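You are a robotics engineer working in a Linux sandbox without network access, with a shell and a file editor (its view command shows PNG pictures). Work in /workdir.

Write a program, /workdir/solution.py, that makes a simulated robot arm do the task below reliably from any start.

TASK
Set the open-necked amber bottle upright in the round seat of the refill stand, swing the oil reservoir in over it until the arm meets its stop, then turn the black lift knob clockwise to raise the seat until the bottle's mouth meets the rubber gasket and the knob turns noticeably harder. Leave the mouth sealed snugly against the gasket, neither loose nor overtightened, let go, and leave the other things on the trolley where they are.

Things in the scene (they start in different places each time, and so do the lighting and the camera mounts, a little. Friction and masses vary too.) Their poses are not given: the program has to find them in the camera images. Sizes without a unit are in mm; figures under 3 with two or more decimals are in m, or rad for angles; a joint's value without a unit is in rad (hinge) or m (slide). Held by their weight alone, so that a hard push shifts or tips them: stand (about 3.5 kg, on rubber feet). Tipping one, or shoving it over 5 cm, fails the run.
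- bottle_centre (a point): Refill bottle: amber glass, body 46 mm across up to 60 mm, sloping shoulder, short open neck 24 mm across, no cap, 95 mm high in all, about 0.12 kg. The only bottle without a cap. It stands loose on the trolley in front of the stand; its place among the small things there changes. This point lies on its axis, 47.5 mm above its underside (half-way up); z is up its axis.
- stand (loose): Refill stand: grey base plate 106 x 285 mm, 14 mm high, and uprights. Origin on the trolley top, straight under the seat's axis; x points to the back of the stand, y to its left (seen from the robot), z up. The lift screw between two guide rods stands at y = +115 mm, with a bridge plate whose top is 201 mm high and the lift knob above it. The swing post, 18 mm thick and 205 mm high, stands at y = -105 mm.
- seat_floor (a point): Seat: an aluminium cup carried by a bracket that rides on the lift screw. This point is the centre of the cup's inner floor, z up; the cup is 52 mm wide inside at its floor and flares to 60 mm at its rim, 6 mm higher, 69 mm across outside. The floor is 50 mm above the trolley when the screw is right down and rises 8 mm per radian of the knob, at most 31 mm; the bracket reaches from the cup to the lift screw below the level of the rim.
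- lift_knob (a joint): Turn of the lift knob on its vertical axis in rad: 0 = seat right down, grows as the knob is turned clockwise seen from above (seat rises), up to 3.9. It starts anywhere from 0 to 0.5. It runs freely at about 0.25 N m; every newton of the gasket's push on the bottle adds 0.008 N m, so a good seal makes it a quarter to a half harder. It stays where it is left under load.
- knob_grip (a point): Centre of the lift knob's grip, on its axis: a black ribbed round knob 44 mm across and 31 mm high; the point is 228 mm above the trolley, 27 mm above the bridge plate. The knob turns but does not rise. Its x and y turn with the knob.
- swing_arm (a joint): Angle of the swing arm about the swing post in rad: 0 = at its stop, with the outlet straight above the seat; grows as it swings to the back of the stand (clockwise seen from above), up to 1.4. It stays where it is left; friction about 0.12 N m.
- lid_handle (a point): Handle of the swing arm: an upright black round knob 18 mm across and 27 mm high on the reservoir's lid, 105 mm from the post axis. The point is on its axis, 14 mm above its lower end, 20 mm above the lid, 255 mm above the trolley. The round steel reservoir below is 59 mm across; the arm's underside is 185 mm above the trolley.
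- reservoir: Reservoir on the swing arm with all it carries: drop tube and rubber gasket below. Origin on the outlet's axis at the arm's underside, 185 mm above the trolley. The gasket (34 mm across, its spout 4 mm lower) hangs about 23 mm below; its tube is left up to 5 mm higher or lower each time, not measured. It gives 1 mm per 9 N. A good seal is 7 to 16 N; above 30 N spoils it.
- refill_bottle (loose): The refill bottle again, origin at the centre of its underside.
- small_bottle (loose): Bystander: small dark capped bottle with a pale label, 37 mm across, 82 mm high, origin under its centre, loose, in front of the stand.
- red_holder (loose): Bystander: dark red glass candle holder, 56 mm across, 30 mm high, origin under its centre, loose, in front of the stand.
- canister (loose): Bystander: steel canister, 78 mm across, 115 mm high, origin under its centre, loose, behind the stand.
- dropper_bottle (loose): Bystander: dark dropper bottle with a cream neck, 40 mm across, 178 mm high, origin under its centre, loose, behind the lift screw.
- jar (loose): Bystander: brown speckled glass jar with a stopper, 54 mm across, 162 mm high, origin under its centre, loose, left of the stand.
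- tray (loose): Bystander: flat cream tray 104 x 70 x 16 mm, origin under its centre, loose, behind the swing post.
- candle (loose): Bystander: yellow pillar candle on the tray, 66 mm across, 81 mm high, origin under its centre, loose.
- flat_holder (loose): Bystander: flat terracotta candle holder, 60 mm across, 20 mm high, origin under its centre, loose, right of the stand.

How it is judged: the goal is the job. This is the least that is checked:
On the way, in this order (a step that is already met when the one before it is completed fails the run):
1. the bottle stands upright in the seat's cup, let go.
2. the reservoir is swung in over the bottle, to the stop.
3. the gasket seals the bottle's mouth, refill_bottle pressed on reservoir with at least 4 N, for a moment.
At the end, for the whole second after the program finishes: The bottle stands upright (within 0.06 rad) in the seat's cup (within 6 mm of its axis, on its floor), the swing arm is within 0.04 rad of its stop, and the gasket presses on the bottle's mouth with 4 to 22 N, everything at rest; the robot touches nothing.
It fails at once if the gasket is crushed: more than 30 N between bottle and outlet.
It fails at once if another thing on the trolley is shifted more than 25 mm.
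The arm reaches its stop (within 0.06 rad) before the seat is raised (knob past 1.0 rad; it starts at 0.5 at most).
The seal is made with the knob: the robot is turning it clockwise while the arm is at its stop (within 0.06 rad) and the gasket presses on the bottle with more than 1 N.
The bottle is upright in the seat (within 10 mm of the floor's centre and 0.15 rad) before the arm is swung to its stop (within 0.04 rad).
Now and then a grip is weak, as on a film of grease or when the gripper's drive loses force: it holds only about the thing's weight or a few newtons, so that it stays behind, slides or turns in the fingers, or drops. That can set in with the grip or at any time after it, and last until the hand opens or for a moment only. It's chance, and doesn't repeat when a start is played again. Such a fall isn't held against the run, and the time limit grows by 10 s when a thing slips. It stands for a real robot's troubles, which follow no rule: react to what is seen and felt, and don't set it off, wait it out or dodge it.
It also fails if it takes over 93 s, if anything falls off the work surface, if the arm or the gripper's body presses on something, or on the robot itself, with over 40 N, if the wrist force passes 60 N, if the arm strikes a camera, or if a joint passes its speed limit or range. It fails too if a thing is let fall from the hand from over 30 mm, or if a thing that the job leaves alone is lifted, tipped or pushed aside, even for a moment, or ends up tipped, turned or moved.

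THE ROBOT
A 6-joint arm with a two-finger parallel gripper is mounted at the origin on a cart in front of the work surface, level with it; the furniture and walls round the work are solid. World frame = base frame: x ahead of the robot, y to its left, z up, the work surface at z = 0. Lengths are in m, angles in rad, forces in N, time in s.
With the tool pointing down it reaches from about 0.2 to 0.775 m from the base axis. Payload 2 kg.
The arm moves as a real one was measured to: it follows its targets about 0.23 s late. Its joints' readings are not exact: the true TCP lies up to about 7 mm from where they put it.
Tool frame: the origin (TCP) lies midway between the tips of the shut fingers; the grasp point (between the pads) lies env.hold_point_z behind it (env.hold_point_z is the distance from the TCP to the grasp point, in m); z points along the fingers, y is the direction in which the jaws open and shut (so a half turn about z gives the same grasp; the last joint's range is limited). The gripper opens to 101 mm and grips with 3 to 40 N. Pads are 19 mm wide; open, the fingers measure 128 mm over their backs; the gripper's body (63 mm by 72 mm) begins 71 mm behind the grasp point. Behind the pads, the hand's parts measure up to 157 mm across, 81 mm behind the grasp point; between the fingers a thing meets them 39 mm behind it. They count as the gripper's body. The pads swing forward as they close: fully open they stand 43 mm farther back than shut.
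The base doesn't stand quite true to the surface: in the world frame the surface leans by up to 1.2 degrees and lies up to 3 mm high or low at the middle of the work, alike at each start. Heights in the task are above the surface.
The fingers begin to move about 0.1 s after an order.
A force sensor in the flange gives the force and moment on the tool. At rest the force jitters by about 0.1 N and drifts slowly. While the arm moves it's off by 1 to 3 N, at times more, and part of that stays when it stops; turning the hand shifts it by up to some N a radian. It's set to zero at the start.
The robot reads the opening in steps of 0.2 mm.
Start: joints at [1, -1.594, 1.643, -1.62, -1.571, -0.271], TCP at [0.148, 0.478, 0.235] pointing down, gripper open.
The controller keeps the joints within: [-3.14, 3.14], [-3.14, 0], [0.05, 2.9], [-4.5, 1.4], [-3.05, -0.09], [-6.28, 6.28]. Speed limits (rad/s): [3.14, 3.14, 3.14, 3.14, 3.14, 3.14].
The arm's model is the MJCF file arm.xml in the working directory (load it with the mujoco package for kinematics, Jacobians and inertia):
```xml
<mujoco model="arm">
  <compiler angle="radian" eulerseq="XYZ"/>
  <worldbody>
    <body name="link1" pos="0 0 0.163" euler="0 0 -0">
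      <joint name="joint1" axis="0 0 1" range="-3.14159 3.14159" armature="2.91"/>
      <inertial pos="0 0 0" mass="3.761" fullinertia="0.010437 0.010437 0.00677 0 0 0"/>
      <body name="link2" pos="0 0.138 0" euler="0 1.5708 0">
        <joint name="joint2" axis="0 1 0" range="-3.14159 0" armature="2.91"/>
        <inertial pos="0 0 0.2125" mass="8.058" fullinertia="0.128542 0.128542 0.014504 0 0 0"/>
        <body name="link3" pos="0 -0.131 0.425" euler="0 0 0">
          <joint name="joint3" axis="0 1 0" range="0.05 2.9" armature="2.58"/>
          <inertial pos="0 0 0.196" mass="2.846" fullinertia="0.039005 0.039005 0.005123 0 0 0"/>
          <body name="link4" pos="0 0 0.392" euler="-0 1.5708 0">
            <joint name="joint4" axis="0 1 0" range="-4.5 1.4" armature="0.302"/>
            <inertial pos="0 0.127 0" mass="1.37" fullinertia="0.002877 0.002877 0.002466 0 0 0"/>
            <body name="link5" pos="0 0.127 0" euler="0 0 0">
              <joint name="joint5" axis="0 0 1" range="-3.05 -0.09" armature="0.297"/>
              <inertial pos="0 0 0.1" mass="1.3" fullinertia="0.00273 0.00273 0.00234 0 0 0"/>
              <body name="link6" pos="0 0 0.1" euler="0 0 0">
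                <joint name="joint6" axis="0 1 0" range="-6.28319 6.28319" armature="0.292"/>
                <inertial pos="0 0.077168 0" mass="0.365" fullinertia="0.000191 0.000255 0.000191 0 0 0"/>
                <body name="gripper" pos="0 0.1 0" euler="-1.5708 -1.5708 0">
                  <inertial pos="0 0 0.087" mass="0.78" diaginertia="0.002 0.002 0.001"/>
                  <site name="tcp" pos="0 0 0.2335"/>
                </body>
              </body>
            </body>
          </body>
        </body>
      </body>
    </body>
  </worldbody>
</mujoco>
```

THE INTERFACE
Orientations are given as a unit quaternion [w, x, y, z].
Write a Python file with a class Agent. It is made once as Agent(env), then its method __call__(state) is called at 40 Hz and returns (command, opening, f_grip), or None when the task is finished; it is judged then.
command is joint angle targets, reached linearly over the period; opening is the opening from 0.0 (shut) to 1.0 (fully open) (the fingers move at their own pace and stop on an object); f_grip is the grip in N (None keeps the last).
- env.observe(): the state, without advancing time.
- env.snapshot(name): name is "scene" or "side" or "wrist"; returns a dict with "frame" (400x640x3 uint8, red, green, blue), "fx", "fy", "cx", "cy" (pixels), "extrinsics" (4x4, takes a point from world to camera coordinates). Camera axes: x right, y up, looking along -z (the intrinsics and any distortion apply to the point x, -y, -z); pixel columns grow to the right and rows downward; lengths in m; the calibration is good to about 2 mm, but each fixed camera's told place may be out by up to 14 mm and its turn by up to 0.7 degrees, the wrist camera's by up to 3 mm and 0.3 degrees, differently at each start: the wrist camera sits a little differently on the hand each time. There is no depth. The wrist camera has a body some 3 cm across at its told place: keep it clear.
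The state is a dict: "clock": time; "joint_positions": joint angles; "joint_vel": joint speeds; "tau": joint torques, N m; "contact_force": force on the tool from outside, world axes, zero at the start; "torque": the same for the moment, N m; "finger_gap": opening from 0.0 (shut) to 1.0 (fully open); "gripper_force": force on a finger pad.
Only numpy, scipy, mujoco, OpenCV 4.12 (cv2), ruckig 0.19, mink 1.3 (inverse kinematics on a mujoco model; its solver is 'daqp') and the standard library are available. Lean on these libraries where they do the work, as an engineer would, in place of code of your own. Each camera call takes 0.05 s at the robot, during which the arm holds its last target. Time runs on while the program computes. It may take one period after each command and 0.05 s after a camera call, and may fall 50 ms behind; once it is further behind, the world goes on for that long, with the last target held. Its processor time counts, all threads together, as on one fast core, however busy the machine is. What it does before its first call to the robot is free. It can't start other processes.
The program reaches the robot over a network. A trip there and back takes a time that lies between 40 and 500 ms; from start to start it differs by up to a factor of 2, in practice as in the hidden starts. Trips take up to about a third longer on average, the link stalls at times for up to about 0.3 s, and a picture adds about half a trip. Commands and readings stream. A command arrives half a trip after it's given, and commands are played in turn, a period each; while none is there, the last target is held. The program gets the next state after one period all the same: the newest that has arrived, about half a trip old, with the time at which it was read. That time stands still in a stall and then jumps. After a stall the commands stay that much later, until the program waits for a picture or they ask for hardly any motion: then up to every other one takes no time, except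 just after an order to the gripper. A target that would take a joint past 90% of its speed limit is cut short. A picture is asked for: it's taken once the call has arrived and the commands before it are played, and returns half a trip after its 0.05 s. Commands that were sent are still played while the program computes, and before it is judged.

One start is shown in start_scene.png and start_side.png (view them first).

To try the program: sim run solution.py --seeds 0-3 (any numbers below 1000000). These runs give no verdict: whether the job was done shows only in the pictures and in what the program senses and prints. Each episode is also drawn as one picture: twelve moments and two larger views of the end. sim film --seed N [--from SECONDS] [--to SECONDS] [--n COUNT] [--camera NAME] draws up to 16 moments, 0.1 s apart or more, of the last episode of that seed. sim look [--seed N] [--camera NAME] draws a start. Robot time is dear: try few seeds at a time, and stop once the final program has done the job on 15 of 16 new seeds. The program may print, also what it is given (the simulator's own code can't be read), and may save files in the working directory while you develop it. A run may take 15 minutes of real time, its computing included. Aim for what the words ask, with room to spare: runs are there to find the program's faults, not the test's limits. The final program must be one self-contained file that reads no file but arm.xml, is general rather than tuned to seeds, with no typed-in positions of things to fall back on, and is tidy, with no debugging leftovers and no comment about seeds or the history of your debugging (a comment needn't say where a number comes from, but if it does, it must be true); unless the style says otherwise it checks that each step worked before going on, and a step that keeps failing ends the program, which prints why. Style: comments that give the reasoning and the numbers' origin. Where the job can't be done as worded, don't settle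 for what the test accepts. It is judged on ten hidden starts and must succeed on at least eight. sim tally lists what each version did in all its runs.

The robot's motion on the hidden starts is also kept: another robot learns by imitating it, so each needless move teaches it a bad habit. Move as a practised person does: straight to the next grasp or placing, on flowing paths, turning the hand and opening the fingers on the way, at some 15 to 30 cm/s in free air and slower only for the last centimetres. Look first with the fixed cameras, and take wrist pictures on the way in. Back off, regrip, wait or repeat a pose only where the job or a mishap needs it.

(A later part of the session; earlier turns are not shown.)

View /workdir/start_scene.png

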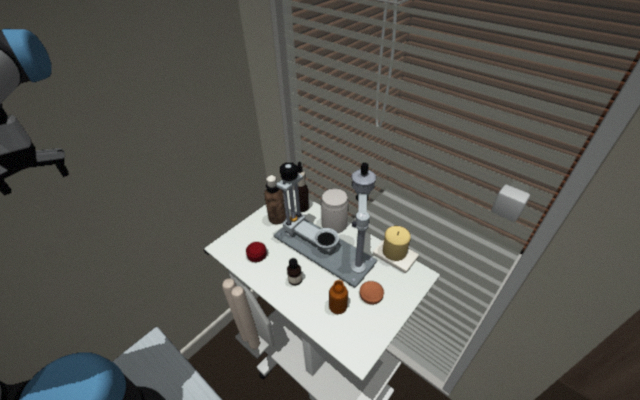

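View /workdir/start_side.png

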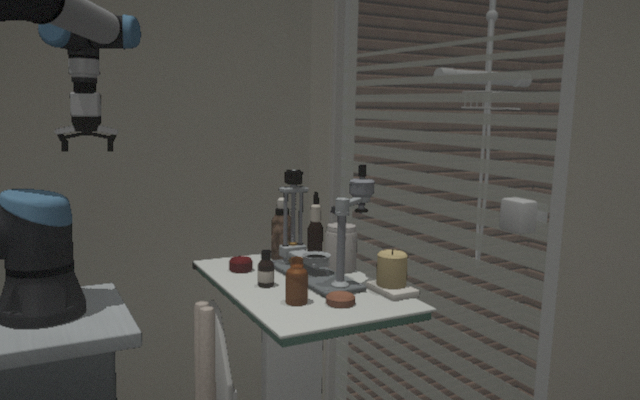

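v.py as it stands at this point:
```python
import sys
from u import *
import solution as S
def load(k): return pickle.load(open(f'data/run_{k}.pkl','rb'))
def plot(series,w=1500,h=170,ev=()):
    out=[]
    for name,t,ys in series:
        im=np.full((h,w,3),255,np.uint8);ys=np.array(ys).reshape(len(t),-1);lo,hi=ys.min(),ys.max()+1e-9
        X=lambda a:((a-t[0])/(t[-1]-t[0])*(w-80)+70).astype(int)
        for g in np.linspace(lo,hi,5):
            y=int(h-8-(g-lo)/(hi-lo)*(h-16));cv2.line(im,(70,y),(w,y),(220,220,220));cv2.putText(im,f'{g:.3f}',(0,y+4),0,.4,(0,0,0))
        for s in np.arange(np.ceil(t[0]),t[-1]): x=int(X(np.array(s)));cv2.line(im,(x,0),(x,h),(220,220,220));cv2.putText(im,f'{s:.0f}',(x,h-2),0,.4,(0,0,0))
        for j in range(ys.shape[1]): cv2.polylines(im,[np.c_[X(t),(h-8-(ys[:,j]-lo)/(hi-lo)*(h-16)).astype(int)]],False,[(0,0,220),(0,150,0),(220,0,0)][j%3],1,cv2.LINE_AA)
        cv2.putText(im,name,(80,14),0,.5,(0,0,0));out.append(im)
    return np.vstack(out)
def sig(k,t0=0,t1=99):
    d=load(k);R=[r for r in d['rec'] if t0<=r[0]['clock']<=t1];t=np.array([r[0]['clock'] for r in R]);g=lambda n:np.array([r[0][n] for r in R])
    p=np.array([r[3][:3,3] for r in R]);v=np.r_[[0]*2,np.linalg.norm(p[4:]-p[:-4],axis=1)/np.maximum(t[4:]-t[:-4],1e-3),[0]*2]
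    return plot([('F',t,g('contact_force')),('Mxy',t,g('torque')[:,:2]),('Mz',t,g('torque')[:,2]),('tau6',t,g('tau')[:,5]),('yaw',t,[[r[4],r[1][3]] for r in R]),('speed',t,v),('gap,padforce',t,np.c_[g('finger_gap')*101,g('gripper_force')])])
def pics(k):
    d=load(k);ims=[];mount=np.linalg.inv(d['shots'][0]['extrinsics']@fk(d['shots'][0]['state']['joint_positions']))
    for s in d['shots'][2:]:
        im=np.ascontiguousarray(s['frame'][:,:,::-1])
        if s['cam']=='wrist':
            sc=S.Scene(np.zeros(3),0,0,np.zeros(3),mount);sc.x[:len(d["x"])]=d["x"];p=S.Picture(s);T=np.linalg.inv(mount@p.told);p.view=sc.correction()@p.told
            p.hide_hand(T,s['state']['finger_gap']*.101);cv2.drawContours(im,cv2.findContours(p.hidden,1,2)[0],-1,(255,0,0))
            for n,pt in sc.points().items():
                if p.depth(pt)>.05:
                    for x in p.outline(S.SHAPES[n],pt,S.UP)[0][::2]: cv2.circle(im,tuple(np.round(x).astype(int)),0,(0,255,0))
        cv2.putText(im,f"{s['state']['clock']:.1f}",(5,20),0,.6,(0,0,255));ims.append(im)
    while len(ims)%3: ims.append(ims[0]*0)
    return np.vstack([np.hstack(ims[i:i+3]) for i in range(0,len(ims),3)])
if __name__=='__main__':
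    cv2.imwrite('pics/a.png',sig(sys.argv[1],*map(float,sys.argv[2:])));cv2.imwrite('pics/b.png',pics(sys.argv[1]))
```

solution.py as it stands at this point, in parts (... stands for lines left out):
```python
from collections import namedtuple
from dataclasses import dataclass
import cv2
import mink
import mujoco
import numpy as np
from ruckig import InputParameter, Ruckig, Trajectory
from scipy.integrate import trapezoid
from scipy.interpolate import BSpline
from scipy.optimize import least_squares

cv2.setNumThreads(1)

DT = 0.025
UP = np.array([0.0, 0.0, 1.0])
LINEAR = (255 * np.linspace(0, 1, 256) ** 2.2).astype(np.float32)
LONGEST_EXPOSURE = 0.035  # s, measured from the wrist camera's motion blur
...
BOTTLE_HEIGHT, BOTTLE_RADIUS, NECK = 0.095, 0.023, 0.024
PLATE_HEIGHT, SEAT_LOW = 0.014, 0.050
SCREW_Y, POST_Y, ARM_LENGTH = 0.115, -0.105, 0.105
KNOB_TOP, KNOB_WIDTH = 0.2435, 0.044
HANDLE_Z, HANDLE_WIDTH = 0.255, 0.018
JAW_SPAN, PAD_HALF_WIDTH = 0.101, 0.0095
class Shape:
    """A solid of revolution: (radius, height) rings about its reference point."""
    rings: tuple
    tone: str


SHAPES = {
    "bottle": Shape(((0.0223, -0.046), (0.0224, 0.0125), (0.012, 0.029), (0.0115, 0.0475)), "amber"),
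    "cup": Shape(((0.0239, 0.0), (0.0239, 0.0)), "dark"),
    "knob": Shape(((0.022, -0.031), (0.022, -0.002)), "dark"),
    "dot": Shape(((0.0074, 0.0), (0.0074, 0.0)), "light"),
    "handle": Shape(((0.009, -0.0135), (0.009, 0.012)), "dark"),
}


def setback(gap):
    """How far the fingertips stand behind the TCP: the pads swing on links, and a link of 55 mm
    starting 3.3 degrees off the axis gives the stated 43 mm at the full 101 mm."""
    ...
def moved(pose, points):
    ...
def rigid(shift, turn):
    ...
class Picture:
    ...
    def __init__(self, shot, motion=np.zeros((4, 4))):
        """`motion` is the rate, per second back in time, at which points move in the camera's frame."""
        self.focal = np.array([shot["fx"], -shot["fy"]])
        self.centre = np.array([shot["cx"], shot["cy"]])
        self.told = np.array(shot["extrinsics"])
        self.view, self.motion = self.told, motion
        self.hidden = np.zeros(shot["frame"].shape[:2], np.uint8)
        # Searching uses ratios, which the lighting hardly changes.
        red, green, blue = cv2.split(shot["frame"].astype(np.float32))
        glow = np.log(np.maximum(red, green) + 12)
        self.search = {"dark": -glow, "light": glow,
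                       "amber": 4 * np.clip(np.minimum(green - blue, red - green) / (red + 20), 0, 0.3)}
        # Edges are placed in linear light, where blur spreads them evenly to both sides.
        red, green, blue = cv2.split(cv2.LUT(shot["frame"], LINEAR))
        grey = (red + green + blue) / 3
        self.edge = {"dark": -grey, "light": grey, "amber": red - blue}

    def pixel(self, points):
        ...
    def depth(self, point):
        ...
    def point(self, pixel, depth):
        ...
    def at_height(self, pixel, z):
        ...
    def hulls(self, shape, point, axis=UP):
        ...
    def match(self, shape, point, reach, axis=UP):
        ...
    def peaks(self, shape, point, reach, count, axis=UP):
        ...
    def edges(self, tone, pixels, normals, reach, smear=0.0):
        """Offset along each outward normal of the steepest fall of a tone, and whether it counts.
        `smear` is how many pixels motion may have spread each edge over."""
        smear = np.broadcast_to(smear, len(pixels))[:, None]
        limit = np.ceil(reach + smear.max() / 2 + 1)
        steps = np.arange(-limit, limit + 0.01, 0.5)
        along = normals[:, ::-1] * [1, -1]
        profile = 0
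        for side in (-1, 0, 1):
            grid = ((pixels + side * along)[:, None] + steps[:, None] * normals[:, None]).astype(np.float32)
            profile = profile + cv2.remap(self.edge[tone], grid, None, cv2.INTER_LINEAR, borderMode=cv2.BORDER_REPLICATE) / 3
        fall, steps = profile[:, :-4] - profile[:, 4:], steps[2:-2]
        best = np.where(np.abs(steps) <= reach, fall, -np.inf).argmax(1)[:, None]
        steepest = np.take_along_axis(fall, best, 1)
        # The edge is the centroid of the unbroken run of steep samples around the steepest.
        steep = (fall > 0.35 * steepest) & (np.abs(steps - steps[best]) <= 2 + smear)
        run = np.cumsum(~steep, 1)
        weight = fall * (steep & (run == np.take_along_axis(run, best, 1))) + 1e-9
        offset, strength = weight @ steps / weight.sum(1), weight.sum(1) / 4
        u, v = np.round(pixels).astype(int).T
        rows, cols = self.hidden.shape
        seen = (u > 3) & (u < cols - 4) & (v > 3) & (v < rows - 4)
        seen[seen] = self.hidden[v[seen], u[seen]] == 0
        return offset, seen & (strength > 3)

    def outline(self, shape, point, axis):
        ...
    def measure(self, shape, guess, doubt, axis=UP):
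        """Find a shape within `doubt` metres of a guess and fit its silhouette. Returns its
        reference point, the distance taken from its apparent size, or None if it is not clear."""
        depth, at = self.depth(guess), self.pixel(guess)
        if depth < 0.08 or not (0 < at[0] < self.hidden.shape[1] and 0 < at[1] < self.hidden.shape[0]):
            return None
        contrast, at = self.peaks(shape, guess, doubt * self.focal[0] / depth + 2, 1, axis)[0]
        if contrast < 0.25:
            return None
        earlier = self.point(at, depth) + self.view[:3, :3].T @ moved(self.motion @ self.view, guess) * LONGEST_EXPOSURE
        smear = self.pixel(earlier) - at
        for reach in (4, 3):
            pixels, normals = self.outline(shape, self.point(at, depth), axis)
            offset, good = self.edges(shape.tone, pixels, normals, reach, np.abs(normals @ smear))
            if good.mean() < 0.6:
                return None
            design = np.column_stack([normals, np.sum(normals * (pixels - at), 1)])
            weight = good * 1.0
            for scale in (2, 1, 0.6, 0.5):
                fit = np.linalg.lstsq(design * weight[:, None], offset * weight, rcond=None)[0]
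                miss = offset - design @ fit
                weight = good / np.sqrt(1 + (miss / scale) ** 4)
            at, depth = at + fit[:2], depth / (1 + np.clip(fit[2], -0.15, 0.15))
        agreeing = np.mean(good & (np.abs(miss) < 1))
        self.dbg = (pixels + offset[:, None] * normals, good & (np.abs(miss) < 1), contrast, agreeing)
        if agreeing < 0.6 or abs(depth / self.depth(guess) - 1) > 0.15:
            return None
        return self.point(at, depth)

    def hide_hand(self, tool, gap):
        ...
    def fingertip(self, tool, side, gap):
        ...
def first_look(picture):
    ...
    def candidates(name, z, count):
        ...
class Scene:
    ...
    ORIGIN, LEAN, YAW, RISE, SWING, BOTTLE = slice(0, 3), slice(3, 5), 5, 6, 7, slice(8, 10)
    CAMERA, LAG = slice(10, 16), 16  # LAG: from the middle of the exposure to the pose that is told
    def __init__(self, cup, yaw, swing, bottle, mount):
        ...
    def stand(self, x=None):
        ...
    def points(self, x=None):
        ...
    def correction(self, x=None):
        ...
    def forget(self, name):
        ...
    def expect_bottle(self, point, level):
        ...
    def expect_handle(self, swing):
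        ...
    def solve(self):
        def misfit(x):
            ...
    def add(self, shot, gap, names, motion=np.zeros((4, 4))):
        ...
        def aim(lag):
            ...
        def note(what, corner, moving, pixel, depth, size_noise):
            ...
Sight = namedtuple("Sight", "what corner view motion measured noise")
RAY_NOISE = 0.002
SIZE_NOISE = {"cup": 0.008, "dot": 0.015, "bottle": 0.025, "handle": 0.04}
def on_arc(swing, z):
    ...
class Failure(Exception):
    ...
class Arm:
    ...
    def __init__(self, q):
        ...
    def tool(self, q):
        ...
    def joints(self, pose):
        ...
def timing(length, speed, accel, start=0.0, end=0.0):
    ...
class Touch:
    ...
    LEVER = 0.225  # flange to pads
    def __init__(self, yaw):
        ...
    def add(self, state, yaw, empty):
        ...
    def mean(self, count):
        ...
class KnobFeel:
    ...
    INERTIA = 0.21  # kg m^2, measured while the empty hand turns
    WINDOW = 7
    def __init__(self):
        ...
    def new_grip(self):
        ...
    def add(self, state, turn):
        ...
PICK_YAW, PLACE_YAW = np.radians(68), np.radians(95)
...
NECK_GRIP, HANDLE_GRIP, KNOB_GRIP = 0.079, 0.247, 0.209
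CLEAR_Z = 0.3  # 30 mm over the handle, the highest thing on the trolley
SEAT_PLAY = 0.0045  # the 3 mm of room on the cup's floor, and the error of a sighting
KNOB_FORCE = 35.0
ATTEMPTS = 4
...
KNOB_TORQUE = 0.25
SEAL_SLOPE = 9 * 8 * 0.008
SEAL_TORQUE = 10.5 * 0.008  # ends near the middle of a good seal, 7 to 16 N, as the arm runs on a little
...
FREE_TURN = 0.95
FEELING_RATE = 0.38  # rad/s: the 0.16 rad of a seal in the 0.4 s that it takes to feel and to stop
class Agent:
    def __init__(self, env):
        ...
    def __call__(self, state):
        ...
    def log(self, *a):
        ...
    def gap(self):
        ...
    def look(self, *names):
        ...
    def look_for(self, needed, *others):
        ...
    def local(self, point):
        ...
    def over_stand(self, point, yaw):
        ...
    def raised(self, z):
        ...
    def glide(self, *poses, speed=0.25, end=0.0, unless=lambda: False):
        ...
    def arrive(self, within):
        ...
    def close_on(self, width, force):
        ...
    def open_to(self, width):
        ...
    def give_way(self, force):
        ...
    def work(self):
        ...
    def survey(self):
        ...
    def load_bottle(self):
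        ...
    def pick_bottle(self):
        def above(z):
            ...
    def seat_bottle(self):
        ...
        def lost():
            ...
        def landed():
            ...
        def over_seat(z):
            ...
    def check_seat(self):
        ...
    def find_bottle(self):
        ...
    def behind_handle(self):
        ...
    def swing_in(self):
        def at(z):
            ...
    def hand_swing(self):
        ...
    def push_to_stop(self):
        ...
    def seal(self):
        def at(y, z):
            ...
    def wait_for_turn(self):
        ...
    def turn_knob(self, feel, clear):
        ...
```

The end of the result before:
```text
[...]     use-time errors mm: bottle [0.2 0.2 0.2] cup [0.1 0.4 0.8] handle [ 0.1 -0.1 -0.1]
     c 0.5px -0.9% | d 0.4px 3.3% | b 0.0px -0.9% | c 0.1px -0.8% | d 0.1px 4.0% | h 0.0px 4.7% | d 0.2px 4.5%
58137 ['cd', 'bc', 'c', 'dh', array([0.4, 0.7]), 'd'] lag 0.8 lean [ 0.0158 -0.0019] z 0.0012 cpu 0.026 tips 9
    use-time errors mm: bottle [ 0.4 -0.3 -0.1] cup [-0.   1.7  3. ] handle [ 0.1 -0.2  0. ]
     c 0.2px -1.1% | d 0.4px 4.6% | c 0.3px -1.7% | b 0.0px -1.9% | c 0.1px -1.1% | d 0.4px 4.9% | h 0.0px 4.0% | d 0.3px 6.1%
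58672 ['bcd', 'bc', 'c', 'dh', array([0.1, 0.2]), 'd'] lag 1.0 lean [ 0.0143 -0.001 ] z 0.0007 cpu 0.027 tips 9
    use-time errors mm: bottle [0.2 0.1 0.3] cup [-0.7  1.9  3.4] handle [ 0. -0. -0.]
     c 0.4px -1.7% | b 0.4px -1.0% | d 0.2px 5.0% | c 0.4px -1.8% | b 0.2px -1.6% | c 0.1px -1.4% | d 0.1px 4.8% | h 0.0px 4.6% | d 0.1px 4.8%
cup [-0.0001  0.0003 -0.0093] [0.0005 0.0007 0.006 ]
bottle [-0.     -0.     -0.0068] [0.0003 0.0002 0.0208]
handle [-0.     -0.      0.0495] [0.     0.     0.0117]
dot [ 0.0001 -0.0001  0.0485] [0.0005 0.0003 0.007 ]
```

```bash
cd /workdir; sed -i 's/(0.0074, 0.0), (0.0074, 0.0)/(0.007, 0.0), (0.007, 0.0)/; s/(0.0239, 0.0), (0.0239, 0.0)/(0.0242, 0.0), (0.0242, 0.0)/; s/((0.009, -0.0135), (0.009, 0.012))/((0.0087, -0.012), (0.0087, 0.0105))/; s/((0.0223, -0.046), (0.0224, 0.0125)/((0.0226, -0.046), (0.0227, 0.0125)/' per.py; cat per.py ctl.py > solution.py; python t4.py
cat > t5.py <<'E'
from v import *
import runpy
ims=[];om=S.Picture.measure;oi=S.Picture.__init__
def init(s,shot,*a):oi(s,shot,*a);s.fr=shot['frame']
def meas(s,shape,g,doubt,*a):
    s.dbg=None;r=om(s,shape,g,doubt,*a);u,v=s.pixel(g)
    if 0<u<640 and 0<v<400 and (shape.tone=='amber' or r is None or s.dbg[3]<.9):
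        im=cv2.resize(cv2.getRectSubPix(s.fr[:,:,::-1].copy(),(110,110),(round(u),round(v))),None,fx=2,fy=2)
        if s.dbg:
            for p,ok in zip(*s.dbg[:2]):cv2.circle(im,tuple(((p-[round(u),round(v)]+55)*2).astype(int)),1,(0,255,0) if ok else (0,0,255))
        cv2.putText(im,('REJ ' if r is None else '')+(f'{s.dbg[2]:.2f} {s.dbg[3]:.2f} {s.depth(r)/s.depth(g) if r is not None else 0:.2f}' if s.dbg else ''),(2,14),0,.5,(255,0,255));ims.append(im)
    return r
S.Picture.measure=meas;S.Picture.__init__=init
import io,contextlib
with contextlib.redirect_stdout(io.StringIO()):runpy.run_path('t4.py')
while len(ims)%8:ims.append(ims[0]*0)
cv2.imwrite('pics/a.png',np.vstack([np.hstack(ims[i:i+8]) for i in range(0,len(ims),8)]))
E
python t5.py
```

View /workdir/pics/a.png

```text
64063 ['c', 'bc', 'c', 'h', None, 'd'] lag 12.3 lean [ 0.0054 -0.0063] z 0.0006 cpu 0.029 tips 10
    use-time errors mm: bottle [0.1 0.2 0.6] cup [ 0.2  0.  -0.3] handle [-0.1 -0.2 -0.7]
     c 0.8px 1.9% | c 0.2px -0.6% | b 0.0px -0.3% | c 0.3px 0.5% | h 0.0px 2.2% | d 0.0px -0.6%
96486 ['cd', 'bc', 'c', 'dh', array([-0.9,  0.2]), 'd'] lag 1.7 lean [ 0.011  -0.0035] z 0.0016 cpu 0.025 tips 9
    use-time errors mm: bottle [ 0.1 -0.1 -0.1] cup [-0.   0.2  0.7] handle [ 0.1 -0.1  0. ]
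     c 0.2px 0.6% | d 0.1px -1.2% | c 0.4px -0.4% | b 0.0px 6.7% | c 0.4px -0.1% | d 0.2px -1.0% | h 0.0px 0.6% | d 0.1px 0.1%
53562 ['cd', 'b', 'c', 'dh', array([0. , 0.3]), 'd'] lag 1.3 lean [ 0.0117 -0.0002] z 0.0019 cpu 0.024 tips 8
    use-time errors mm: bottle [-0.   0.2 -0.1] cup [ 0.1 -0.1 -0.4] handle [ 0.  -0.1  0.1]
     c 0.3px 0.8% | d 0.1px -1.1% | b 0.0px 0.1% | c 0.1px 0.0% | d 0.1px -1.1% | h 0.0px 0.2% | d 0.1px -0.1%
40537 ['c', 'b', 'c', 'dh', array([-0. ,  0.3]), 'd'] lag 1.7 lean [ 0.0113 -0.0037] z 0.0013 cpu 0.027 tips 9
    use-time errors mm: bottle [0.4 0.8 1.8] cup [0.1 0.5 0.7] handle [0.  0.  0.1]
     c 0.4px 0.0% | b 0.0px -0.5% | c 0.2px -0.6% | d 0.2px -1.1% | h 0.0px -0.6% | d 0.0px 0.4%
03640 ['cd', 'bc', 'c', 'dh', array([ 0.1, -0.1]), 'd'] lag 1.5 lean [ 0.0141 -0.0007] z 0.0006 cpu 0.024 tips 10
    use-time errors mm: bottle [0.  0.1 0.2] cup [ 0.1  0.  -0.2] handle [ 0. -0. -0.]
     c 0.3px 0.4% | d 0.2px -0.4% | c 0.3px 0.1% | b 0.0px -0.9% | c 0.2px 0.0% | d 0.0px -0.5% | h 0.0px -0.4% | d 0.1px 1.2%
12106 ['cd', 'b', 'c', 'dh', array([ 0.3, -0.7]), 'd'] lag 1.7 lean [0.0118 0.0003] z 0.001 cpu 0.023 tips 9
    use-time errors mm: bottle [ 0.2  0.1 -0.2] cup [ 0.3  0.1 -0.4] handle [ 0.1 -0.2 -0.3]
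     c 0.4px 0.5% | d 0.3px -1.1% | b 0.0px -0.2% | c 0.2px 0.3% | d 0.3px -0.9% | h 0.0px -0.7% | d 0.3px -0.6%
78520 ['cd', 'b', 'c', 'dh', array([-0.4,  1.2]), 'd'] lag 6.1 lean [ 0.0114 -0.0023] z 0.001 cpu 0.022 tips 10
    use-time errors mm: bottle [0.2 0.1 0. ] cup [0.2 0.4 0.3] handle [ 0.1 -0.1 -0.2]
     c 0.4px 0.2% | d 0.1px -2.2% | b 0.0px 0.2% | c 0.1px 0.2% | d 0.3px -1.5% | h 0.0px -0.2% | d 0.2px -1.0%
58137 ['cd', 'c', 'c', 'dh', array([0. , 1.1]), 'd'] lag 0.9 lean [ 0.0138 -0.0028] z 0.0015 cpu 0.023 tips 9
    use-time errors mm: bottle [ 0.7  0.9 -0.1] cup [0.4 0.7 1.3] handle [ 0.1 -0.2 -0. ]
     c 0.2px -0.1% | d 0.3px -0.8% | c 0.3px -0.6% | c 0.2px -0.1% | d 0.5px -0.6% | h 0.0px -0.9% | d 0.3px 0.5%
58672 ['bcd', 'bc', 'c', 'dh', array([-0.2,  0.4]), 'd'] lag 1.0 lean [ 0.0128 -0.0018] z 0.001 cpu 0.027 tips 9
    use-time errors mm: bottle [0.2 0.1 0.2] cup [-0.1  0.8  1.3] handle [ 0.1 -0.  -0.1]
     c 0.4px -0.5% | b 0.3px 0.1% | d 0.1px -0.6% | c 0.4px -0.6% | b 0.2px -0.7% | c 0.1px -0.2% | d 0.3px -0.8% | h 0.0px -0.5% | d 0.1px -0.6%
cup [-0.      0.0002  0.0008] [0.0005 0.0006 0.0056]
bottle [-0.     -0.      0.0051] [0.0003 0.0002 0.0222]
handle [-0.     -0.     -0.0001] [0.     0.     0.0091]
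dot [ 0.0002 -0.     -0.0066] [0.0004 0.0003 0.0069]
```

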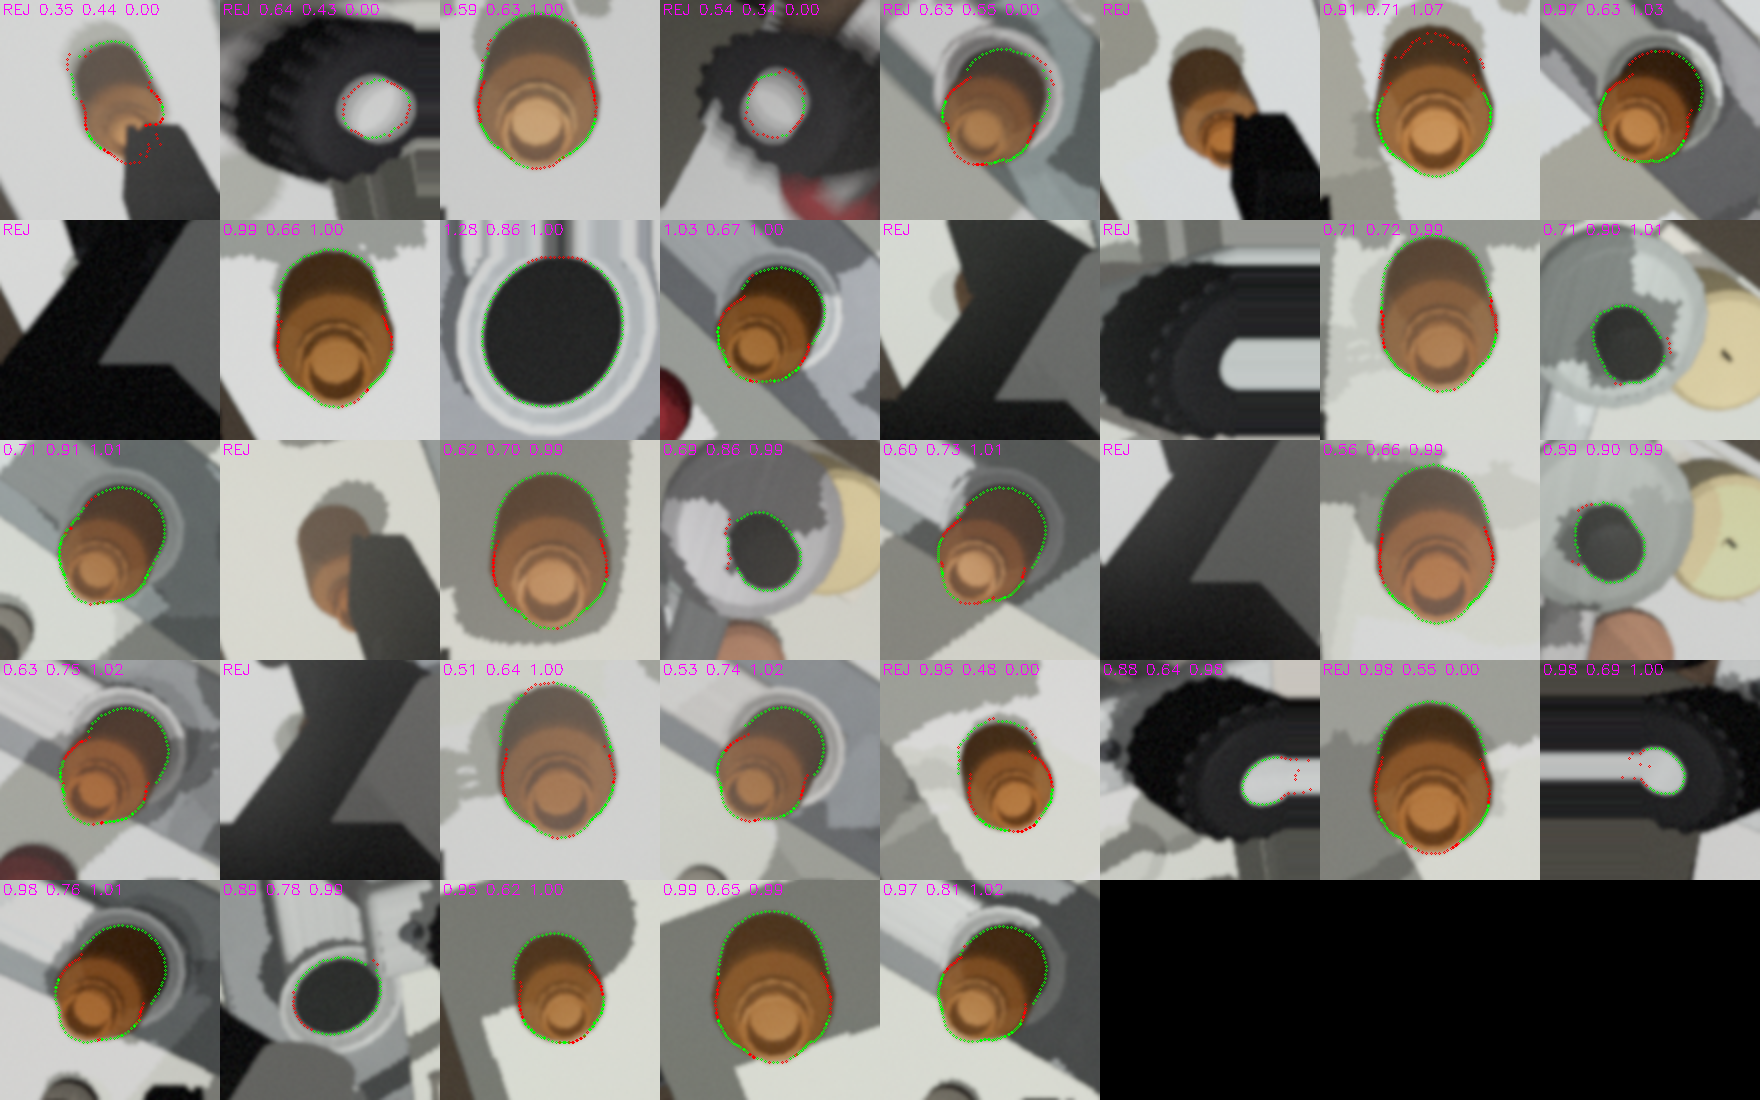

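```bash
cd /workdir; python - <<'E'
s=open('per.py').read()
s=s.replace('''        # Edges are placed in linear light, where blur spreads them evenly to both sides.
        red, green, blue = cv2.split(cv2.LUT(shot["frame"], LINEAR))
        grey = (red + green + blue) / 3
        self.edge = {"dark": -grey, "light": grey, "amber": red - blue}
''','''        # Grey edges are placed in linear light, where blur spreads them evenly to both sides. The
        # bottle's are placed by saturation, which is alike on its lit shoulder and its dark wall.
        grey = cv2.cvtColor(cv2.LUT(shot["frame"], LINEAR), cv2.COLOR_RGB2GRAY)
        self.edge = {"dark": -grey, "light": grey, "amber": 100 * (red - blue) / (red + 60)}
''')
s=s.replace('''        fall, steps = profile''','''        profile = gaussian_filter1d(profile, 0.1 + smear.max() / 4, mode="nearest")
        fall, steps = profile''').replace("from scipy.optimize","from scipy.ndimage import gaussian_filter1d\nfrom scipy.optimize")
s=s.replace("miss = offset - design @ fit","miss = (offset - design @ fit) / (1.2 + np.linalg.norm(smear) / 15)").replace("for scale in (2, 1, 0.6, 0.5)","for scale in (2, 1, 0.6, 0.6)")
open('per.py','w').write(s)
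E
cat per.py ctl.py > solution.py; python t4.py; python t5.py
```

View /workdir/pics/a.png

```text
64063 ['bcd', 'bc', 'c', 'dh', array([ 0.5, -1.5]), 'd'] lag 14.1 lean [ 0.009  -0.0033] z 0.0017 cpu 0.026 tips 10
    use-time errors mm: bottle [ 0.2 -0.   0. ] cup [0.2 0.1 0. ] handle [ 0.2 -0.1 -0.1]
     c 0.6px 2.2% | b 0.3px 6.7% | d 0.2px -4.1% | c 0.3px -0.3% | b 0.2px 1.6% | c 0.4px 0.8% | d 0.4px -2.6% | h 0.0px 2.6% | d 0.4px -0.0%
96486 ['bcd', 'bc', 'c', 'dh', array([-0.8,  0.2]), 'd'] lag 1.6 lean [ 0.0109 -0.0036] z 0.0016 cpu 0.025 tips 9
    use-time errors mm: bottle [ 0.1 -0.1 -0.1] cup [0.  0.2 0.5] handle [ 0.1 -0.   0. ]
     c 0.2px 0.6% | b 0.0px 3.2% | d 0.1px -1.2% | c 0.4px -0.4% | b 0.0px 2.3% | c 0.3px 0.1% | d 0.2px -0.8% | h 0.0px 0.7% | d 0.2px 0.0%
53562 ['cd', 'b', 'c', 'dh', array([-0.8,  0.2]), 'd'] lag 1.3 lean [ 0.0119 -0.0005] z 0.0019 cpu 0.024 tips 8
    use-time errors mm: bottle [-0.1  0.1 -0.4] cup [ 0.2 -0.3 -0.9] handle [ 0.  -0.1  0.1]
     c 0.3px 0.8% | d 0.1px -1.1% | b 0.0px 3.0% | c 0.1px 0.4% | d 0.1px -1.1% | h 0.0px -0.1% | d 0.1px -0.2%
40537 ['c', 'b', 'c', 'dh', array([-0. ,  0.3]), 'd'] lag 1.5 lean [ 0.0113 -0.0044] z 0.0012 cpu 0.026 tips 9
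    use-time errors mm: bottle [0.3 0.7 1.5] cup [0.1 0.3 0.2] handle [0.  0.  0.1]
     c 0.4px -0.1% | b 0.0px 1.6% | c 0.2px -0.2% | d 0.2px -1.2% | h 0.0px -1.0% | d 0.1px 0.2%
03640 ['cd', 'bc', 'c', 'dh', array([-0.1, -0.2]), 'd'] lag 1.5 lean [ 0.0139 -0.0009] z 0.0007 cpu 0.021 tips 9
    use-time errors mm: bottle [0.  0.1 0.1] cup [ 0.2 -0.  -0.2] handle [ 0.1 -0.1 -0. ]
     c 0.4px 0.3% | d 0.2px -0.3% | c 0.4px 0.1% | b 0.0px 0.2% | c 0.2px 0.2% | d 0.1px -0.5% | h 0.0px -1.1% | d 0.2px 1.1%
12106 ['cd', 'b', 'c', 'dh', array([ 0.1, -0.7]), 'd'] lag 1.7 lean [0.0121 0.0001] z 0.0009 cpu 0.022 tips 9
    use-time errors mm: bottle [ 0.1  0.  -0.5] cup [ 0.4 -0.  -0.8] handle [ 0.1 -0.2 -0.3]
     c 0.4px 0.4% | d 0.3px -1.2% | b 0.0px 1.7% | c 0.2px 0.7% | d 0.3px -1.0% | h 0.0px -1.5% | d 0.3px -0.7%
78520 ['cd', 'b', 'c', 'dh', array([-0.4,  1. ]), 'd'] lag 6.1 lean [ 0.0115 -0.0027] z 0.0009 cpu 0.021 tips 10
    use-time errors mm: bottle [ 0.2  0.1 -0.1] cup [ 0.3  0.2 -0.5] handle [ 0.1 -0.1 -0.2]
     c 0.3px 0.3% | d 0.2px -2.1% | b 0.0px 1.7% | c 0.1px 0.7% | d 0.2px -1.3% | h 0.0px -1.0% | d 0.3px -1.2%
58137 ['bcd', 'bc', 'c', 'dh', array([-0.1,  1. ]), 'd'] lag 1.2 lean [ 0.0133 -0.0031] z 0.0015 cpu 0.024 tips 9
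    use-time errors mm: bottle [ 0.3 -0.2 -0.3] cup [0.4 0.6 1. ] handle [ 0.1 -0.1 -0. ]
     c 0.2px 0.2% | b 0.3px 3.1% | d 0.4px -0.5% | c 0.3px -0.7% | b 0.2px 1.4% | c 0.3px 0.1% | d 0.5px -0.4% | h 0.0px -1.0% | d 0.3px 0.5%
58672 ['bcd', 'bc', 'c', 'dh', array([-0. ,  0.3]), 'd'] lag 1.1 lean [ 0.0123 -0.002 ] z 0.001 cpu 0.027 tips 9
    use-time errors mm: bottle [0.2 0.1 0. ] cup [-0.1  0.6  1. ] handle [ 0.1 -0.  -0.1]
     c 0.3px -0.3% | b 0.2px 2.1% | d 0.1px -0.5% | c 0.3px -0.7% | b 0.2px 0.5% | c 0.2px -0.1% | d 0.3px -1.0% | h 0.0px -0.5% | d 0.1px -0.6%
cup [-0.0001  0.0002  0.0023] [0.0006 0.0006 0.006 ]
bottle [-0.      0.      0.0223] [0.0003 0.0004 0.0156]
dot [ 0.0002 -0.     -0.0085] [0.0004 0.0004 0.01  ]
handle [-0.    -0.    -0.003] [0.     0.     0.0119]
```

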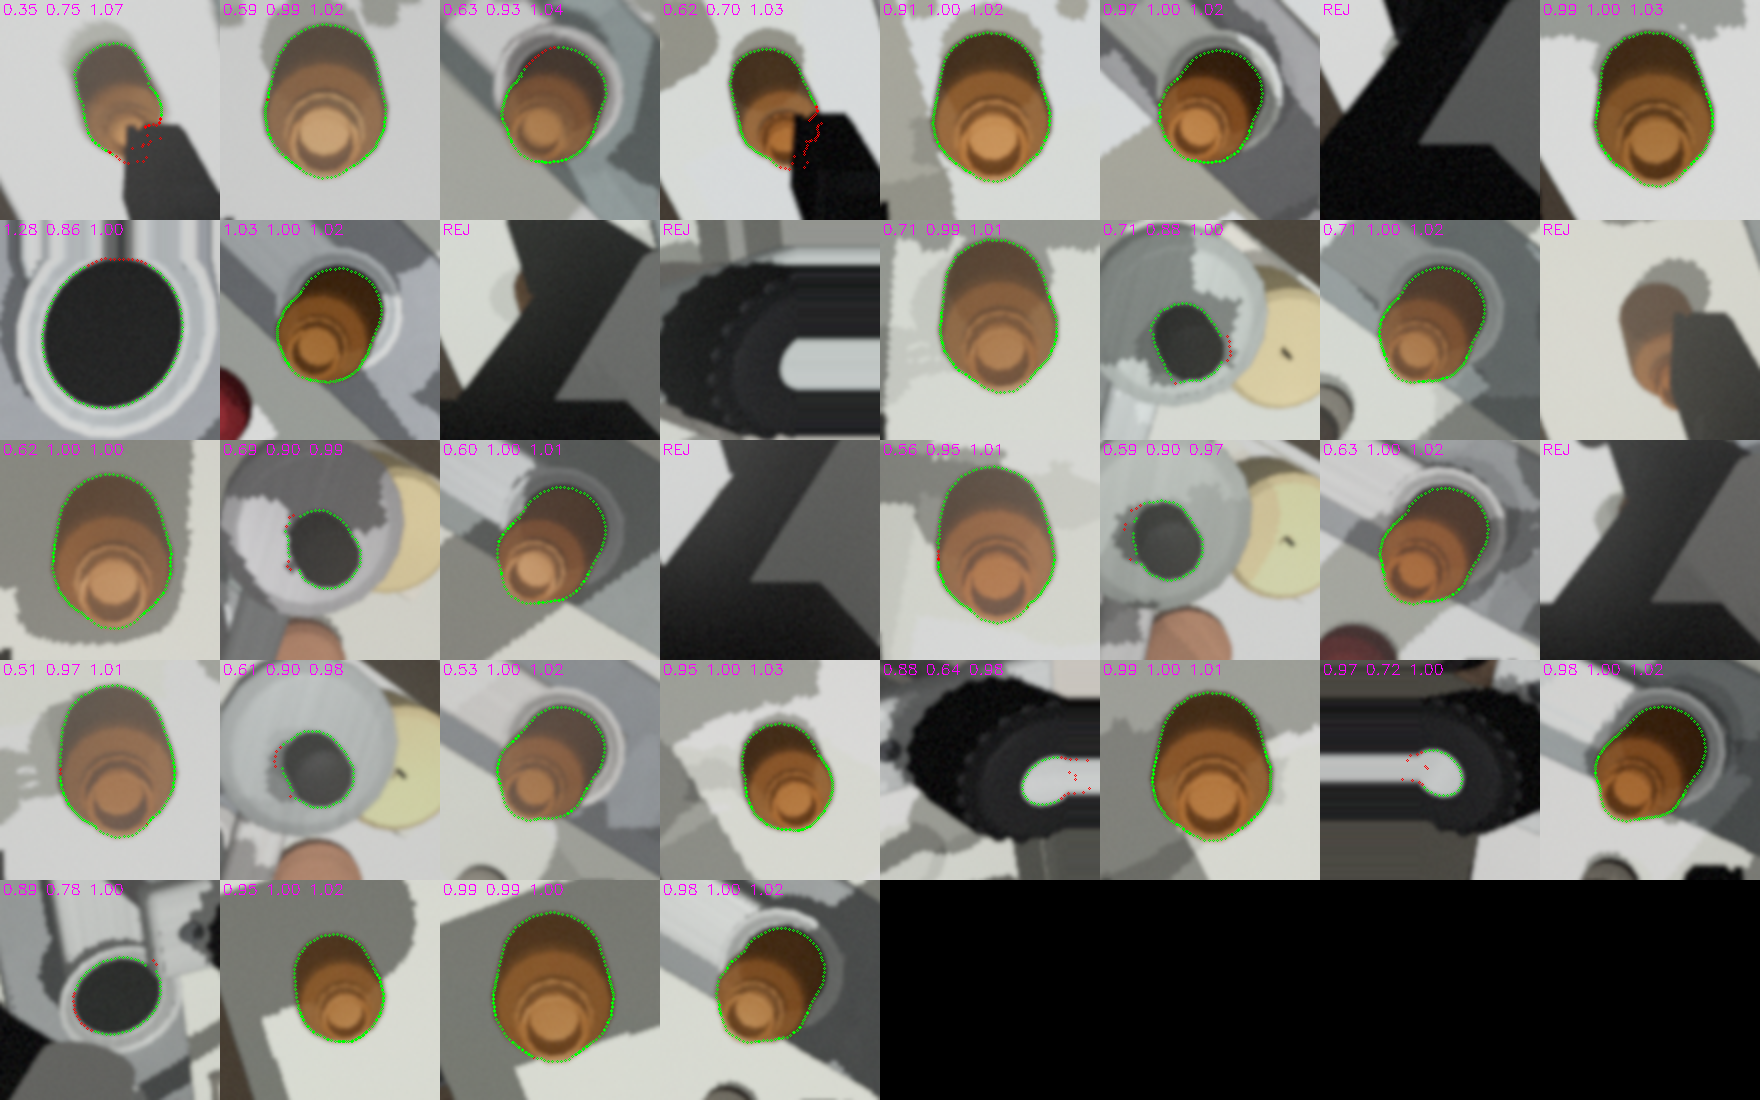

